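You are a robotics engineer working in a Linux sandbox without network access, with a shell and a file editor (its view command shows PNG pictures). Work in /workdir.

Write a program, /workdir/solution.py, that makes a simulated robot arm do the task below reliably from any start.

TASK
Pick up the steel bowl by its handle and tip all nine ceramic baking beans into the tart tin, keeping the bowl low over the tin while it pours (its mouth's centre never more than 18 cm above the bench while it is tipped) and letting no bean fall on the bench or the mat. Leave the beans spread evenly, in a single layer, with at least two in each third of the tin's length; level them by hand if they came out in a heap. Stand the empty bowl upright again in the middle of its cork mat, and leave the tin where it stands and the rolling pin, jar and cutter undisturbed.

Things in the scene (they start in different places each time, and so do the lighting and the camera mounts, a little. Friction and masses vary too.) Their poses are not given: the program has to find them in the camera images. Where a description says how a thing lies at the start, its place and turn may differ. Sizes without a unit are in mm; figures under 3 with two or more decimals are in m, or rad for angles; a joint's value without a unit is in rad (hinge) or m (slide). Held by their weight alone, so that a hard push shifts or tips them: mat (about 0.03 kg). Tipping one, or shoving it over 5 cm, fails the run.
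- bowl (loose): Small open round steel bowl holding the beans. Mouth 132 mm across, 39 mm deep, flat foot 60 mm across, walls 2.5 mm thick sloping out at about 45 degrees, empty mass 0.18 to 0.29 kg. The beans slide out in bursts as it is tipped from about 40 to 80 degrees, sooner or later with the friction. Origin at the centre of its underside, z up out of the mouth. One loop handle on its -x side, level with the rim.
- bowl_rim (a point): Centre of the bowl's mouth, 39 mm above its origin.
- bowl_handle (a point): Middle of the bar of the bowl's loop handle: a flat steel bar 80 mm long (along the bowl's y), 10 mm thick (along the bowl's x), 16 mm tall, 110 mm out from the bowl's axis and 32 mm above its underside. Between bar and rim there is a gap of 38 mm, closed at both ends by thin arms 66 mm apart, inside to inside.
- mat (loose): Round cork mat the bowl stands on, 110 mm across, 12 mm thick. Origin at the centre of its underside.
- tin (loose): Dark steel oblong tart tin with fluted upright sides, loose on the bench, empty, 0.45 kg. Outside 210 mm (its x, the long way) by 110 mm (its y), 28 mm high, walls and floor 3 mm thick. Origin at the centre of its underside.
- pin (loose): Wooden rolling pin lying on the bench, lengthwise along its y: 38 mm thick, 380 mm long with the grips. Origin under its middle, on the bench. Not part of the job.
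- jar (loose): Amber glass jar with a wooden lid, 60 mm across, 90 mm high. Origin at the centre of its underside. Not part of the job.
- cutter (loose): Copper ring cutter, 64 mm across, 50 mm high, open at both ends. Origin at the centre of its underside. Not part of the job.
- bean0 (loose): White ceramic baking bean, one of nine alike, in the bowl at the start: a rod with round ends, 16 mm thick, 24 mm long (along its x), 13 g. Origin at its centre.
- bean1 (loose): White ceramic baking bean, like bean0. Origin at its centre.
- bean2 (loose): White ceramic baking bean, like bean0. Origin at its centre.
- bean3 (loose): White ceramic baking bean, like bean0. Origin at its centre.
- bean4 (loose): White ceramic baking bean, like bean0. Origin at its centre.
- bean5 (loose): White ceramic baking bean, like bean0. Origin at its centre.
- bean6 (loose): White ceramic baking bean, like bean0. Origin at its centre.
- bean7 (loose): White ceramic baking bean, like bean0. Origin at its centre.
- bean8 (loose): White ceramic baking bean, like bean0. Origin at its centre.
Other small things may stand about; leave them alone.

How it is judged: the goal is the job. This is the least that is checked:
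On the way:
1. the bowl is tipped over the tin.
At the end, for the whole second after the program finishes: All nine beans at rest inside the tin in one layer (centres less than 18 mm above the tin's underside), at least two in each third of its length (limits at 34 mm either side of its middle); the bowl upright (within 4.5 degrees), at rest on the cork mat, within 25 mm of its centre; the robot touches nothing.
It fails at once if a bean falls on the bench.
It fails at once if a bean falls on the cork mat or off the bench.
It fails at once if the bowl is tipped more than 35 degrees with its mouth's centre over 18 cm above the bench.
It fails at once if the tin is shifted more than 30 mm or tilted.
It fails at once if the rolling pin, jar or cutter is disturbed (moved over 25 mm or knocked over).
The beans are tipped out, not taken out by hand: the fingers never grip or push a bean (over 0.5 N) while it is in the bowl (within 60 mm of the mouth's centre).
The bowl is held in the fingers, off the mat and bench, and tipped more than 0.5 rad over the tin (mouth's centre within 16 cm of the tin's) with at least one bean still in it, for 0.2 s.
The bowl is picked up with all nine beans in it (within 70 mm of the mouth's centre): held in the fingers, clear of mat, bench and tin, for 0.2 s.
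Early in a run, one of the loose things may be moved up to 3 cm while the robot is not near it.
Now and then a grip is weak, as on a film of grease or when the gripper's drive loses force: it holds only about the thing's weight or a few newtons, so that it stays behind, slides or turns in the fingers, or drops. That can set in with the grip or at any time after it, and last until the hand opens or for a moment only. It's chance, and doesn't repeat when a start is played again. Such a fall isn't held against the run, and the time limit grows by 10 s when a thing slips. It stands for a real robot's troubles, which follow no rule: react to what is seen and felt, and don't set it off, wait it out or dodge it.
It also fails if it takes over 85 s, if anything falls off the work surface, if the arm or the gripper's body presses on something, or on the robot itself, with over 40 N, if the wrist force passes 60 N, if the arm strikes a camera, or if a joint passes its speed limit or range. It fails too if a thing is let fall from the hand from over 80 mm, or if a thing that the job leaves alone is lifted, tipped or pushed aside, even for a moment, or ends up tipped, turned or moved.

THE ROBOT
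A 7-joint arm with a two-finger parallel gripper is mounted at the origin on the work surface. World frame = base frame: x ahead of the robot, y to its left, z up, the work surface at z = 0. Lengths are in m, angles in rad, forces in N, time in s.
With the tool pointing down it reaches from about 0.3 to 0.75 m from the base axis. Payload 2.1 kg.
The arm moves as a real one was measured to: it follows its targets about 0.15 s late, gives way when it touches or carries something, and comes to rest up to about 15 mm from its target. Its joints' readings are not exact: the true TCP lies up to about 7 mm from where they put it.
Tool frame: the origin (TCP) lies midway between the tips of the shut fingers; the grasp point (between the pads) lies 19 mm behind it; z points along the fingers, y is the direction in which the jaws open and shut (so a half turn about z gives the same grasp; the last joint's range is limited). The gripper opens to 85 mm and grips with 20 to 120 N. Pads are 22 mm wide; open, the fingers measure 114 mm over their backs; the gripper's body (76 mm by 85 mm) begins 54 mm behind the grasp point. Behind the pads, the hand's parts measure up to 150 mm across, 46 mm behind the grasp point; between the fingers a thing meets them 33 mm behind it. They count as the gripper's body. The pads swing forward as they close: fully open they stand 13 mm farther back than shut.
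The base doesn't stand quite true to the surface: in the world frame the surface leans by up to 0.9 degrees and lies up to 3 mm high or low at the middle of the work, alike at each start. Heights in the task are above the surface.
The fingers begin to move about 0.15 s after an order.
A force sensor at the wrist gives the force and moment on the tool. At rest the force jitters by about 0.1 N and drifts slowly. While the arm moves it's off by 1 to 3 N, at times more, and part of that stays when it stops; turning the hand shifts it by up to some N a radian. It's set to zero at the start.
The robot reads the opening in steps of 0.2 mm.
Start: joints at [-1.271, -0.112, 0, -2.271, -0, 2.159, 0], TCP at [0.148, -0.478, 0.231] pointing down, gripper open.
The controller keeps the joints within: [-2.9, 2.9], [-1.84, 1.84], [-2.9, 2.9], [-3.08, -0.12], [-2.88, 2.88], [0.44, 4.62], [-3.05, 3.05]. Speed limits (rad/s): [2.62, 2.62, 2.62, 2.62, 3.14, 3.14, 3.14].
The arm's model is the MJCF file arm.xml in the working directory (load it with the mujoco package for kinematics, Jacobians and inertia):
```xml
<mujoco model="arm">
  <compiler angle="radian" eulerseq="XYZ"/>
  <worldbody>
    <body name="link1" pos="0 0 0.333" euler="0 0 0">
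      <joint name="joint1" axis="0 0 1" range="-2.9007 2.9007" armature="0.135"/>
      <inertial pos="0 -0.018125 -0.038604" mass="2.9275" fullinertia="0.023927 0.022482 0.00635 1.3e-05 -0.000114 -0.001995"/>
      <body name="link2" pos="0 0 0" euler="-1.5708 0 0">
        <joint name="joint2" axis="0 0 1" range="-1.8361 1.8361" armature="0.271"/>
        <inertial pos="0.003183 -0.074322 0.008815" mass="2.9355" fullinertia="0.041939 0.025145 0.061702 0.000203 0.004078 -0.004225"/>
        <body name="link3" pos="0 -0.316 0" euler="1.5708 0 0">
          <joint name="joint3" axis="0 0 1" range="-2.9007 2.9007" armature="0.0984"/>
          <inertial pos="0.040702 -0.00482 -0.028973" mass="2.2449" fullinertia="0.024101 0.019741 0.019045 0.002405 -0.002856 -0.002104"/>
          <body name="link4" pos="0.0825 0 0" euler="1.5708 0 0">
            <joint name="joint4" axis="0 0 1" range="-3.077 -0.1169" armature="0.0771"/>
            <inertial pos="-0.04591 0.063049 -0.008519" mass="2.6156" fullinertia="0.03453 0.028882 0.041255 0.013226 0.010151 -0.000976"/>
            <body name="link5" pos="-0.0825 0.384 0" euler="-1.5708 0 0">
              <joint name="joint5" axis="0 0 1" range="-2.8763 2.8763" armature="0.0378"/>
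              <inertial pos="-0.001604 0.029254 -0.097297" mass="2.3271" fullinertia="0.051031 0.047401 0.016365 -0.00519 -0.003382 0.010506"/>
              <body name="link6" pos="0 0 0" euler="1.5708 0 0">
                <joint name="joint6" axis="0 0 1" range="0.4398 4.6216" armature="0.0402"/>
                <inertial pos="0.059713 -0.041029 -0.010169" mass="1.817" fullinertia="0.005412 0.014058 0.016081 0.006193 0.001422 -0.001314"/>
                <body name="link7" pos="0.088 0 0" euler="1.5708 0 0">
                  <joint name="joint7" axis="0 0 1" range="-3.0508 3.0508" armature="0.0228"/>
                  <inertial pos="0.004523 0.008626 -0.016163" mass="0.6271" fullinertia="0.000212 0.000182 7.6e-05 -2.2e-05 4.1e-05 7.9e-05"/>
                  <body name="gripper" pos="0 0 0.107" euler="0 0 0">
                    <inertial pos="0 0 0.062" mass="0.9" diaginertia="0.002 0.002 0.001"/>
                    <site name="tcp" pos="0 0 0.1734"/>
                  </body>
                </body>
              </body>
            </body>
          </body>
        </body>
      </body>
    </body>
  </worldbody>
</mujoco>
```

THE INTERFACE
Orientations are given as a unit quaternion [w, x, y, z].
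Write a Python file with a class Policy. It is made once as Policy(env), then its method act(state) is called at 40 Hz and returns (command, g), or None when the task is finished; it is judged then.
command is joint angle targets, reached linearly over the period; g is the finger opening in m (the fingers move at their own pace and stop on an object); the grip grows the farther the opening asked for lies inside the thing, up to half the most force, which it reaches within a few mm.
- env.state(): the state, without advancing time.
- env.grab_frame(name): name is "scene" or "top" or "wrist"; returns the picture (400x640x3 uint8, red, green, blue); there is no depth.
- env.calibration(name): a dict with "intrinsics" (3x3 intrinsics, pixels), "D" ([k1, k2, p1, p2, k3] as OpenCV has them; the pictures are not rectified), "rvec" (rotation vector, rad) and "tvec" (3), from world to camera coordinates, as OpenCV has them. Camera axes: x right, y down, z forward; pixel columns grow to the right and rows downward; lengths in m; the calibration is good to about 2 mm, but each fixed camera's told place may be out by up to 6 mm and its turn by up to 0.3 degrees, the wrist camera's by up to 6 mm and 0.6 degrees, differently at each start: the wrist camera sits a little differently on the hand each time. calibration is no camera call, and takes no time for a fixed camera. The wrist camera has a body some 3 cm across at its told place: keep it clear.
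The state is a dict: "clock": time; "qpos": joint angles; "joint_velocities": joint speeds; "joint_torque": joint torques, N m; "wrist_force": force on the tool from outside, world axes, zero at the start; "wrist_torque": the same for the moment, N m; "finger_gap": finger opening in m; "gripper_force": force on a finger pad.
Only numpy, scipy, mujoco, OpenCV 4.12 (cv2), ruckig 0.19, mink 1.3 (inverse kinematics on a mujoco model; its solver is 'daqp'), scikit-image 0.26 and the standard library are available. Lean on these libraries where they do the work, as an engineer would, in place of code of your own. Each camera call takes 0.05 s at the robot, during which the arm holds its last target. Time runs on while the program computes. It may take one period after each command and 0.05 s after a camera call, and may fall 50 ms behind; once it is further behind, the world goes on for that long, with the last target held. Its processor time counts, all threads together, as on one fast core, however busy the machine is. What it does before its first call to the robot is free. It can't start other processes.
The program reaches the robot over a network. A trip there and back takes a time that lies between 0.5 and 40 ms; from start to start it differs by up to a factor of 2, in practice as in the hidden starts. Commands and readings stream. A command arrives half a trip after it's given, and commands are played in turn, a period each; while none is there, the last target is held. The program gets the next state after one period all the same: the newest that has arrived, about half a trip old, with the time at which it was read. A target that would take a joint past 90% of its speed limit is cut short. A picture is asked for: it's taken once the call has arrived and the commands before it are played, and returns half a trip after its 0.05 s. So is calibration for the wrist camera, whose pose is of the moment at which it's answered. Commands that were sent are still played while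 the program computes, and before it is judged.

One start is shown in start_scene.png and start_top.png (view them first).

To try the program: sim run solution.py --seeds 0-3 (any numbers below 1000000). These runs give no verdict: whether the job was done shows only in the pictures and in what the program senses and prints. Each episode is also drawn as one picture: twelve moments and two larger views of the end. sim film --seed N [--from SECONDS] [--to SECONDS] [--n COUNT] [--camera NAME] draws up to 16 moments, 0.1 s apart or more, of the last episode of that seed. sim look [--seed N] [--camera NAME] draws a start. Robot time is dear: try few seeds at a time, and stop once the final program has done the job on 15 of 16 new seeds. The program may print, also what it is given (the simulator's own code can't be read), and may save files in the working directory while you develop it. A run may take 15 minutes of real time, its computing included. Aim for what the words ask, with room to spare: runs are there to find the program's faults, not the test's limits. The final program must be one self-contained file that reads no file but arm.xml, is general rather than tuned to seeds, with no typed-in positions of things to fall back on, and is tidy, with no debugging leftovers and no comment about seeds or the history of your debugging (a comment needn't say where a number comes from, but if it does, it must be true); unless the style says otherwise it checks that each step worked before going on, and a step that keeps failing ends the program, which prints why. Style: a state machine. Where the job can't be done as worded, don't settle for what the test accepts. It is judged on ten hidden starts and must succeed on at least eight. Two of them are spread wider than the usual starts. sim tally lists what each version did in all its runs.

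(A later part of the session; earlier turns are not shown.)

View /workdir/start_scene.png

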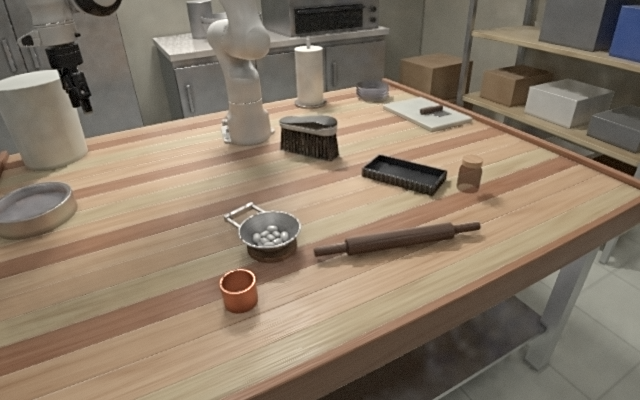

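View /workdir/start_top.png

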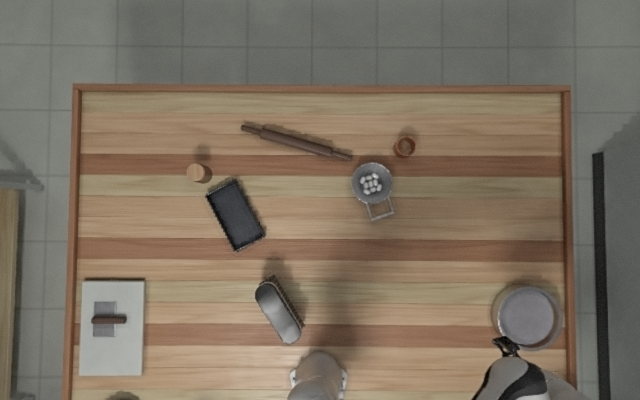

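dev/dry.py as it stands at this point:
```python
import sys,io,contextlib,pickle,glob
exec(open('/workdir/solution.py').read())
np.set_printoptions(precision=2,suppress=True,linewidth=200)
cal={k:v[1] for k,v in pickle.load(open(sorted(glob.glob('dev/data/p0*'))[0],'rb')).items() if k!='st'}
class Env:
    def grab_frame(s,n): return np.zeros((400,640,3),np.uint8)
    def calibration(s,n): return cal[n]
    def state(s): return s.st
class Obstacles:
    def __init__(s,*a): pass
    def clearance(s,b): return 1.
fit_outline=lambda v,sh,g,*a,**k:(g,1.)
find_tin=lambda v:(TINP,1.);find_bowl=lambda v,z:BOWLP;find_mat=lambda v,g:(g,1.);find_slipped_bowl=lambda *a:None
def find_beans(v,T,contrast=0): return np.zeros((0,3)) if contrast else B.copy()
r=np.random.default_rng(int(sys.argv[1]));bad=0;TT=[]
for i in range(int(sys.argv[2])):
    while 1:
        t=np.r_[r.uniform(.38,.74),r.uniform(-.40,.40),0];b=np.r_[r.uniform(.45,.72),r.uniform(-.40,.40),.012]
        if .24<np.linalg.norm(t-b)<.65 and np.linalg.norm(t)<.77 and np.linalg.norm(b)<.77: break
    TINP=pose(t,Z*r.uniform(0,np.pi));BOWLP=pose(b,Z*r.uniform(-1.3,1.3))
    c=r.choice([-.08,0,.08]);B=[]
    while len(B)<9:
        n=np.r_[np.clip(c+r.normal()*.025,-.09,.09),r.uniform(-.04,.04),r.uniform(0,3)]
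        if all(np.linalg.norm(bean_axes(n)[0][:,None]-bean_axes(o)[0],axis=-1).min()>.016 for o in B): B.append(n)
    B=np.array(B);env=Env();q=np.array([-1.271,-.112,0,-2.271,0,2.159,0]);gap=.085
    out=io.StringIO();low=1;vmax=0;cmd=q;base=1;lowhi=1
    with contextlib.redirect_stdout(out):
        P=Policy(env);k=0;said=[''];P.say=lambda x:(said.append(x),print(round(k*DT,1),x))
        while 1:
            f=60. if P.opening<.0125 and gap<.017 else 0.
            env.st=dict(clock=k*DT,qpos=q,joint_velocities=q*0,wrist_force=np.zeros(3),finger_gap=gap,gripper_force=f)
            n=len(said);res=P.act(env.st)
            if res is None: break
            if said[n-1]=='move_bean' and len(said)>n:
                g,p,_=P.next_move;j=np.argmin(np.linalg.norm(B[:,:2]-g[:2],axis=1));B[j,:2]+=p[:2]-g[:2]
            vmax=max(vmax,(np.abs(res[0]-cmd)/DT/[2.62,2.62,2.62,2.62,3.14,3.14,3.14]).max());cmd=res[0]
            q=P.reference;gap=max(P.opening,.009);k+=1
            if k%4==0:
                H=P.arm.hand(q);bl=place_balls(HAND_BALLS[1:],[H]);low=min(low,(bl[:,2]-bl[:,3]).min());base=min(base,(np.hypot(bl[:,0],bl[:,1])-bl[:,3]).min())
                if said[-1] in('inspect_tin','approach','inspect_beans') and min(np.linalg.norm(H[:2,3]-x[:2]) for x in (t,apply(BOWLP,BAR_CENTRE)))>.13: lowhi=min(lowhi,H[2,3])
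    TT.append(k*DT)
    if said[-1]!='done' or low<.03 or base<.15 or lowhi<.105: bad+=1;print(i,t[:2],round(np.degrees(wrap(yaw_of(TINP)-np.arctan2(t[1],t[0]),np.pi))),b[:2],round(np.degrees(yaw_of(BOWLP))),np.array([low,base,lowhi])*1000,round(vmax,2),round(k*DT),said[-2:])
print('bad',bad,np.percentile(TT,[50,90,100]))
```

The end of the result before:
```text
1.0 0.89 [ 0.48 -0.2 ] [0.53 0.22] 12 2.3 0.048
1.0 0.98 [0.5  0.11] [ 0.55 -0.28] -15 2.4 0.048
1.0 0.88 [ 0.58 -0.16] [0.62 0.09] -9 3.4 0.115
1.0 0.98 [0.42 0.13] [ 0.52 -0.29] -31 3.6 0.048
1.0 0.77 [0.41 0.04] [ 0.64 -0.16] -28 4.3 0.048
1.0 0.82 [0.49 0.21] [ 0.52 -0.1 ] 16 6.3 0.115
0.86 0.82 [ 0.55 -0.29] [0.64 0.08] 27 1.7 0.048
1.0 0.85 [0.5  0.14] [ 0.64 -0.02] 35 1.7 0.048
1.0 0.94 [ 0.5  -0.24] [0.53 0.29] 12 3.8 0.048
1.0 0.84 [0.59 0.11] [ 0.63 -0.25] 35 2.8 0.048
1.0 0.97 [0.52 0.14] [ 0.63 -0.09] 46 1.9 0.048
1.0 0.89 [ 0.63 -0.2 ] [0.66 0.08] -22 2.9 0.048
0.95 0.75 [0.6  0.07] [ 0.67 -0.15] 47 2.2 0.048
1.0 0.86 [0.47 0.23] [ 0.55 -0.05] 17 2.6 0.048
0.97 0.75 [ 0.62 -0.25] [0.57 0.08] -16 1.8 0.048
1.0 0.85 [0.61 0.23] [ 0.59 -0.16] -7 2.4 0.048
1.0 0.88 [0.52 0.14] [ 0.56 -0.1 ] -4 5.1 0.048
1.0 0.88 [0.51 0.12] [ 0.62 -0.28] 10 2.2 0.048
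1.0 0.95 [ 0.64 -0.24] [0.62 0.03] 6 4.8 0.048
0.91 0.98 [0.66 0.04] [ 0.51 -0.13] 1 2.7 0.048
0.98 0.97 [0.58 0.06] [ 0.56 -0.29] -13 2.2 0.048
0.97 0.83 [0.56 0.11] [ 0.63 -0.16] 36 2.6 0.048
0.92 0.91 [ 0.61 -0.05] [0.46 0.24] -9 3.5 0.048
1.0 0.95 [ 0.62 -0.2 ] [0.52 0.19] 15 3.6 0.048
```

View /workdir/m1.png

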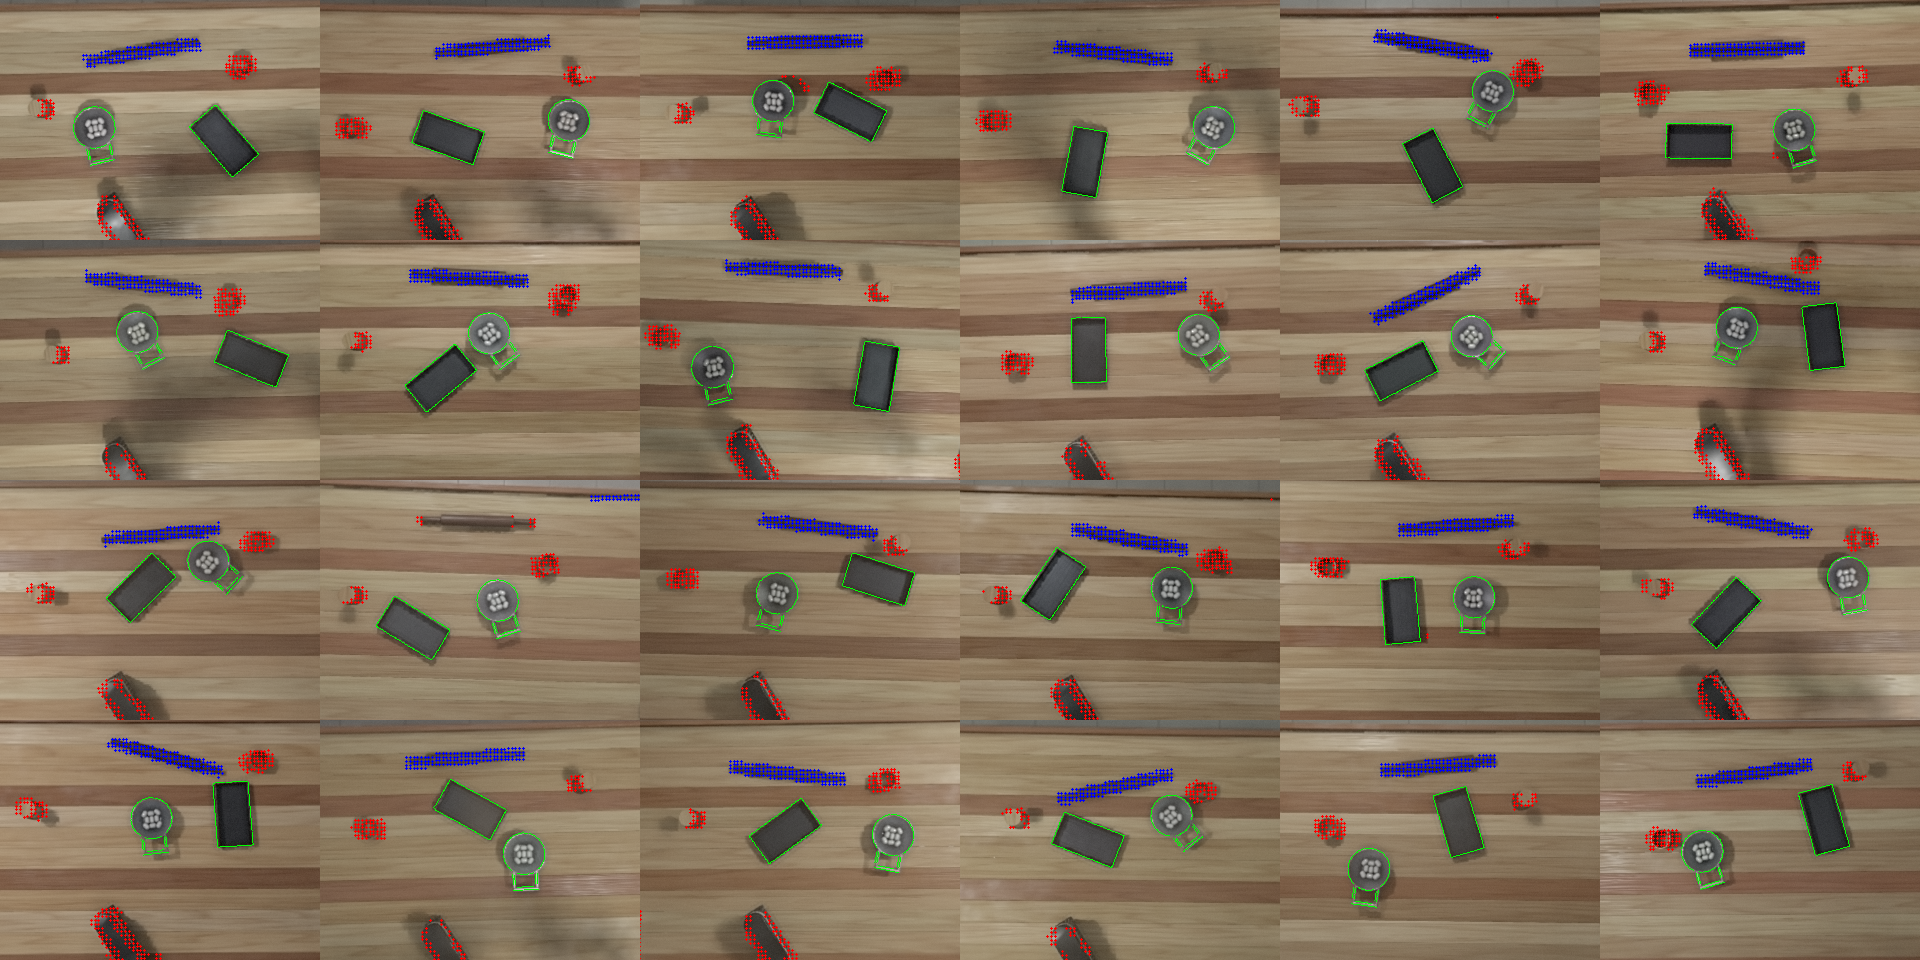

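```bash
cd /workdir; cat > /tmp/patch.py <<'E'
s=open('dev/dry.py').read()
s=s.replace("    out=io.StringIO()","    if len(sys.argv)>3 and i not in eval(sys.argv[3]): r0=0;continue\n    out=io.StringIO()")
s=s.replace("    TT.append","    if len(sys.argv)>3: print(out.getvalue()[-420:],'q',q,'last',P.arm.config.q,'err',P.arm.reach.compute_error(P.arm.config)*1000,'grip',P.plan.q_grip,(B*[1000,1000,57]).round().tolist())\n    TT.append")
open('dev/dry.py','w').write(s)
E
python /tmp/patch.py; python dev/dry.py 1 50 "[0,11,15,16,19,24,39]"; python dev/dry.py 4 50 "[31,34,20,24]"
```

```text
0.0 survey
0.0 inspect_tin
1.6 approach
3.9 grip
5.2 lift
6.5 carry
9.4 pour
20.8 bring_back
23.1 set_down
27.0 check_bowl
27.0 the bowl stands 0 mm off the mat's centre, tilted 0 deg
27.0 inspect_beans
28.1 beans per third: [6 2 0]
28.1 move_bean
30.8 giving up: the arm cannot reach where it has to go
 q [-0.48  0.76 -0.27 -1.66  0.26  2.38  1.24] last [ 0.31  1.18 -1.2  -1.6   1.24  1.98  2.85] err [ 17.24 -10.43  21.53  53.73  72.71  65.25] grip [-0.22  0.7   0.03 -1.64  0.3   1.9   0.47] [[-65.0, -29.0, 69.0], [-90.0, -19.0, 128.0], [-90.0, 18.0, 93.0], [-63.0, 2.0, 79.0], [-57.0, 30.0, 81.0], [-8.0, 28.0, 104.0], [-29.0, 8.0, 49.0], [-47.0, -11.0, 162.0], [-30.0, 38.0, 29.0]]
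0 [ 0.58 -0.38] -87 [0.65 0.03] 43 [ 51.98 402.24 115.12] 0.78 31 ['move_bean', 'giving up: the arm cannot reach where it has to go']
0.0 survey
0.0 inspect_tin
1.5 approach
1.5 giving up: the arm cannot reach a place to look from
 q [-0.58  0.61  0.   -1.53 -0.    2.14  0.52] last [ 0.59  1.02 -0.23 -0.85  0.01  1.37 -0.42] err [ 21.17  19.42 -21.97  -1.89  -7.49  18.38] grip [ 0.41  0.84 -0.01 -1.39 -0.2   1.74 -0.33] [[80.0, -27.0, 157.0], [90.0, 20.0, 144.0], [55.0, -20.0, 160.0], [66.0, 7.0, 161.0], [90.0, -4.0, 29.0], [74.0, 36.0, 41.0], [12.0, -34.0, 98.0], [46.0, 1.0, 100.0], [33.0, -38.0, 89.0]]
11 [ 0.56 -0.34] 58 [0.65 0.12] -43 [172.   402.23 179.64] 0.43 1 ['approach', 'giving up: the arm cannot reach a place to look from']
0.0 survey
0.0 inspect_tin
2.6 approach
2.6 giving up: the arm cannot reach a place to look from
 q [ 0.72  0.25 -0.   -2.11 -0.    2.36 -0.33] last [-0.37  1.03  0.24 -0.84 -0.01  1.38  0.44] err [ 20.65 -20.01 -21.83   2.03  -7.5  -18.94] grip [-0.19  0.84  0.01 -1.38  0.21  1.74  0.34] [[-46.0, 14.0, 23.0], [-75.0, -1.0, 162.0], [-90.0, -20.0, 102.0], [-58.0, 39.0, 94.0], [-66.0, -24.0, 78.0], [-35.0, -25.0, 86.0], [-72.0, 19.0, 153.0], [-90.0, 36.0, 117.0], [-32.0, -0.0, 52.0]]
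15 [0.41 0.33] -69 [0.67 0.03] 55 [172.   401.97 143.84] 0.41 3 ['approach', 'giving up: the arm cannot reach a place to look from']
ean
55.0 inspect_beans
56.2 beans per third: [3 3 3], in a heap
56.2 move_bean
60.7 inspect_beans
62.0 beans per third: [3 3 3], in a heap
62.0 move_bean
66.5 inspect_beans
67.7 beans per third: [3 3 3], in a heap
67.7 move_bean
72.2 inspect_beans
73.4 beans per third: [3 3 3], in a heap
73.4 move_bean
77.9 inspect_beans
79.2 beans per third: [3 3 3], in a heap
79.2 giving up: the beans are not level, and time is up
 q [ 0.09  0.57 -0.01 -1.6   0.01  2.17 -1.11] last [ 0.06  0.56 -0.   -1.99 -0.    2.55 -1.13] err [ 0.13  0.26 -0.13  0.02 -0.01  0.  ] grip [ 0.22  0.54  0.21 -2.02  0.68  2.44  1.05] [[64.0, -12.0, 42.0], [-68.0, -24.0, 126.0], [48.0, 16.0, 6.0], [-2.0, 13.0, 167.0], [-68.0, 20.0, 72.0], [-47.0, 17.0, 95.0], [60.0, -28.0, 20.0], [22.0, 10.0, 106.0], [-18.0, -38.0, 16.0]]
16 [0.67 0.  ] -23 [0.61 0.36] 22 [ 51.99 402.07 118.6 ] 1.25 79 ['beans per third: [3 3 3], in a heap', 'giving up: the beans are not level, and time is up']
0.0 survey
0.0 inspect_tin
2.0 approach
2.0 giving up: the arm cannot reach a place to look from
 q [ 0.    0.49 -0.   -1.73 -0.    2.22 -1.42] last [-0.73  0.93  0.02 -1.   -0.01  1.42  0.03] err [ 45.04  -3.11 -39.06  -0.52 -21.08  -3.76] grip [-0.71  0.87 -0.   -1.33  0.01  1.67  0.02] [[33.0, -20.0, 140.0], [57.0, 11.0, 28.0], [90.0, 9.0, 123.0], [68.0, 37.0, 130.0], [66.0, -9.0, 124.0], [90.0, -38.0, 68.0], [90.0, 37.0, 120.0], [62.0, -28.0, 153.0], [90.0, -16.0, 159.0]]
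19 [ 0.66 -0.05] -4 [ 0.53 -0.31] 48 [172.02 402.06 166.19] 0.45 2 ['approach', 'giving up: the arm cannot reach a place to look from']

21.7 bring_back
24.0 set_down
27.8 check_bowl
27.9 the bowl stands 0 mm off the mat's centre, tilted 0 deg
27.9 inspect_beans
29.1 beans per third: [0 0 8]
29.1 move_bean
34.0 inspect_beans
35.2 beans per third: [1 0 7]
35.2 move_bean
40.1 inspect_beans
41.5 beans per third: [1 1 7]
41.5 move_bean
46.7 inspect_beans
47.9 beans per third: [2 1 6]
47.9 move_bean
50.8 giving up: the arm cannot reach where it has to go
 q [ 0.41  0.22  0.13 -2.61 -0.09  2.82 -1.51] last [-1.08  1.59  1.51 -2.43 -1.64  1.6  -2.85] err [  0.14   4.13   1.58  -6.19   3.58 -20.36] grip [ 0.03  0.38 -0.1  -2.22 -0.49  2.22 -0.58] [[81.0, 22.0, 123.0], [-52.0, 28.0, 170.0], [90.0, -11.0, 161.0], [44.0, 7.0, 43.0], [-52.0, -16.0, 155.0], [65.0, 35.0, 82.0], [90.0, 39.0, 121.0], [65.0, 6.0, 51.0], [0.0, 0.0, 14.0]]
24 [0.4 0.2] -85 [ 0.54 -0.18] -39 [ 51.96 296.84 116.09] 0.86 51 ['move_bean', 'giving up: the arm cannot reach where it has to go']
.0 inspect_tin
2.0 approach
4.4 grip
5.8 lift
7.1 carry
9.7 pour
21.2 bring_back
23.2 set_down
27.1 check_bowl
27.2 the bowl stands 0 mm off the mat's centre, tilted 0 deg
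27.2 inspect_beans
28.3 beans per third: [7 1 0]
28.3 move_bean
33.5 inspect_beans
34.7 beans per third: [6 1 1]
34.7 move_bean
39.4 inspect_beans
40.6 beans per third: [6 2 1]
40.6 move_bean
43.5 giving up: the arm cannot reach where it has to go
 q [ 0.2   0.62 -0.29 -1.92  0.28  2.5   1.08] last [ 1.3   1.53 -1.5  -1.98  1.57  1.66  2.85] err [-0.5  -7.21  2.64  5.88  6.33 22.8 ] grip [-0.32  0.7  -0.04 -1.66 -0.36  1.95 -0.58] [[-52.0, -33.0, 79.0], [-90.0, -22.0, 85.0], [-79.0, 38.0, 140.0], [-69.0, -3.0, 166.0], [-73.0, -34.0, 10.0], [0.0, 16.0, 63.0], [-90.0, 17.0, 126.0], [-13.0, -26.0, 93.0], [52.0, 8.0, 84.0]]
39 [0.59 0.01] -63 [ 0.56 -0.38] -66 [ 51.97 398.76 117.9 ] 1.38 43 ['move_bean', 'giving up: the arm cannot reach where it has to go']
bad 7 [30.83 62.11 79.15]
0.0 survey
0.0 inspect_tin
2.1 approach
4.8 grip
6.2 lift
7.4 carry
10.1 pour
22.0 bring_back
24.1 set_down
28.0 check_bowl
28.0 the bowl stands 0 mm off the mat's centre, tilted 0 deg
28.0 inspect_beans
29.7 beans per third: [8 0 0]
29.7 move_bean
32.7 giving up: the arm cannot reach where it has to go
 q [ 0.31  0.64 -0.31 -1.88  0.3   2.48  0.82] last [ 1.16  1.2  -1.3  -1.88  1.31  1.95  2.85] err [ -3.57 -31.34  10.22  19.35  22.5   97.84] grip [ 0.17  0.44  0.08 -2.11  0.45  2.16  0.57] [[-65.0, -18.0, 103.0], [-90.0, -18.0, 164.0], [-52.0, 16.0, 105.0], [-81.0, -38.0, 134.0], [-30.0, 8.0, 64.0], [-73.0, 21.0, 11.0], [-90.0, 31.0, 35.0], [-79.0, 2.0, 11.0], [-39.0, 35.0, 57.0]]
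20 [0.61 0.02] -30 [0.52 0.29] 53 [ 51.97 353.88 160.59] 1.07 33 ['move_bean', 'giving up: the arm cannot reach where it has to go']

22.2 bring_back
24.8 set_down
28.7 check_bowl
28.7 the bowl stands 0 mm off the mat's centre, tilted 0 deg
28.7 inspect_beans
30.1 beans per third: [0 0 8]
30.1 move_bean
35.5 inspect_beans
37.0 beans per third: [1 0 8]
37.0 move_bean
41.9 inspect_beans
43.1 beans per third: [1 1 7]
43.1 move_bean
48.8 inspect_beans
50.5 beans per third: [2 1 6]
50.5 move_bean
53.4 giving up: the arm cannot reach where it has to go
 q [ 0.24  1.06  0.31 -1.13 -0.35  2.26 -1.11] last [-0.42  1.6   1.53 -1.31 -1.58  1.68 -2.85] err [-11.83  -8.3    1.25 -25.57  21.92 -43.97] grip [-0.38  0.39  0.08 -2.2   0.45  2.19  0.54] [[90.0, -37.0, 117.0], [90.0, 37.0, 128.0], [90.0, -11.0, 51.0], [-81.0, -16.0, 104.0], [4.0, -24.0, 26.0], [69.0, -34.0, 67.0], [-60.0, 0.0, 162.0], [71.0, 29.0, 124.0], [77.0, 5.0, 21.0]]
24 [0.72 0.27] 62 [ 0.56 -0.02] 22 [ 48.72 402.09 110.39] 1.59 53 ['move_bean', 'giving up: the arm cannot reach where it has to go']
0.0 survey
0.0 inspect_tin
1.7 approach
5.0 grip
6.4 lift
7.6 carry
7.6 giving up: the arm cannot reach where it has to go
 q [ 0.29  0.28 -0.15 -2.29 -0.42  2.62 -1.54] last [-0.05  1.29 -0.18 -0.47  0.16  1.48 -0.04] err [ 0.23  0.   -0.07  0.01 -0.44  0.  ] grip [ 0.29  0.37 -0.16 -2.29 -0.45  2.7  -1.5 ] [[-90.0, -16.0, 51.0], [-41.0, -7.0, 61.0], [-66.0, 28.0, 104.0], [-59.0, 3.0, 8.0], [-90.0, 12.0, 153.0], [-37.0, 17.0, 68.0], [-74.0, -39.0, 35.0], [-90.0, 40.0, 105.0], [-48.0, -39.0, 101.0]]
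31 [ 0.74 -0.19] 9 [0.64 0.09] 27 [ 71.97 402.16 127.39] 0.62 8 ['carry', 'giving up: the arm cannot reach where it has to go']
0.0 survey
0.0 inspect_tin
1.8 approach
4.6 grip
6.0 lift
7.3 carry
7.3 giving up: the arm cannot reach where it has to go
 q [-0.12  0.25 -0.16 -2.33 -0.71  2.36 -0.85] last [ 0.15  1.35 -0.14 -0.36 -0.05  1.22 -0.39] err [ 2.62  1.67 -1.72  0.15 -1.17  1.14] grip [-0.12  0.34 -0.17 -2.32 -0.74  2.42 -0.79] [[60.0, 16.0, 116.0], [90.0, 12.0, 70.0], [39.0, -3.0, 129.0], [75.0, 31.0, 144.0], [38.0, 32.0, 134.0], [80.0, -23.0, 84.0], [55.0, -30.0, 147.0], [60.0, -10.0, 41.0], [6.0, -24.0, 90.0]]
34 [ 0.74 -0.06] 31 [ 0.54 -0.26] -25 [ 66.23 402.13 117.05] 0.61 7 ['carry', 'giving up: the arm cannot reach where it has to go']
bad 4 [20.18 47.16 53.35]
```

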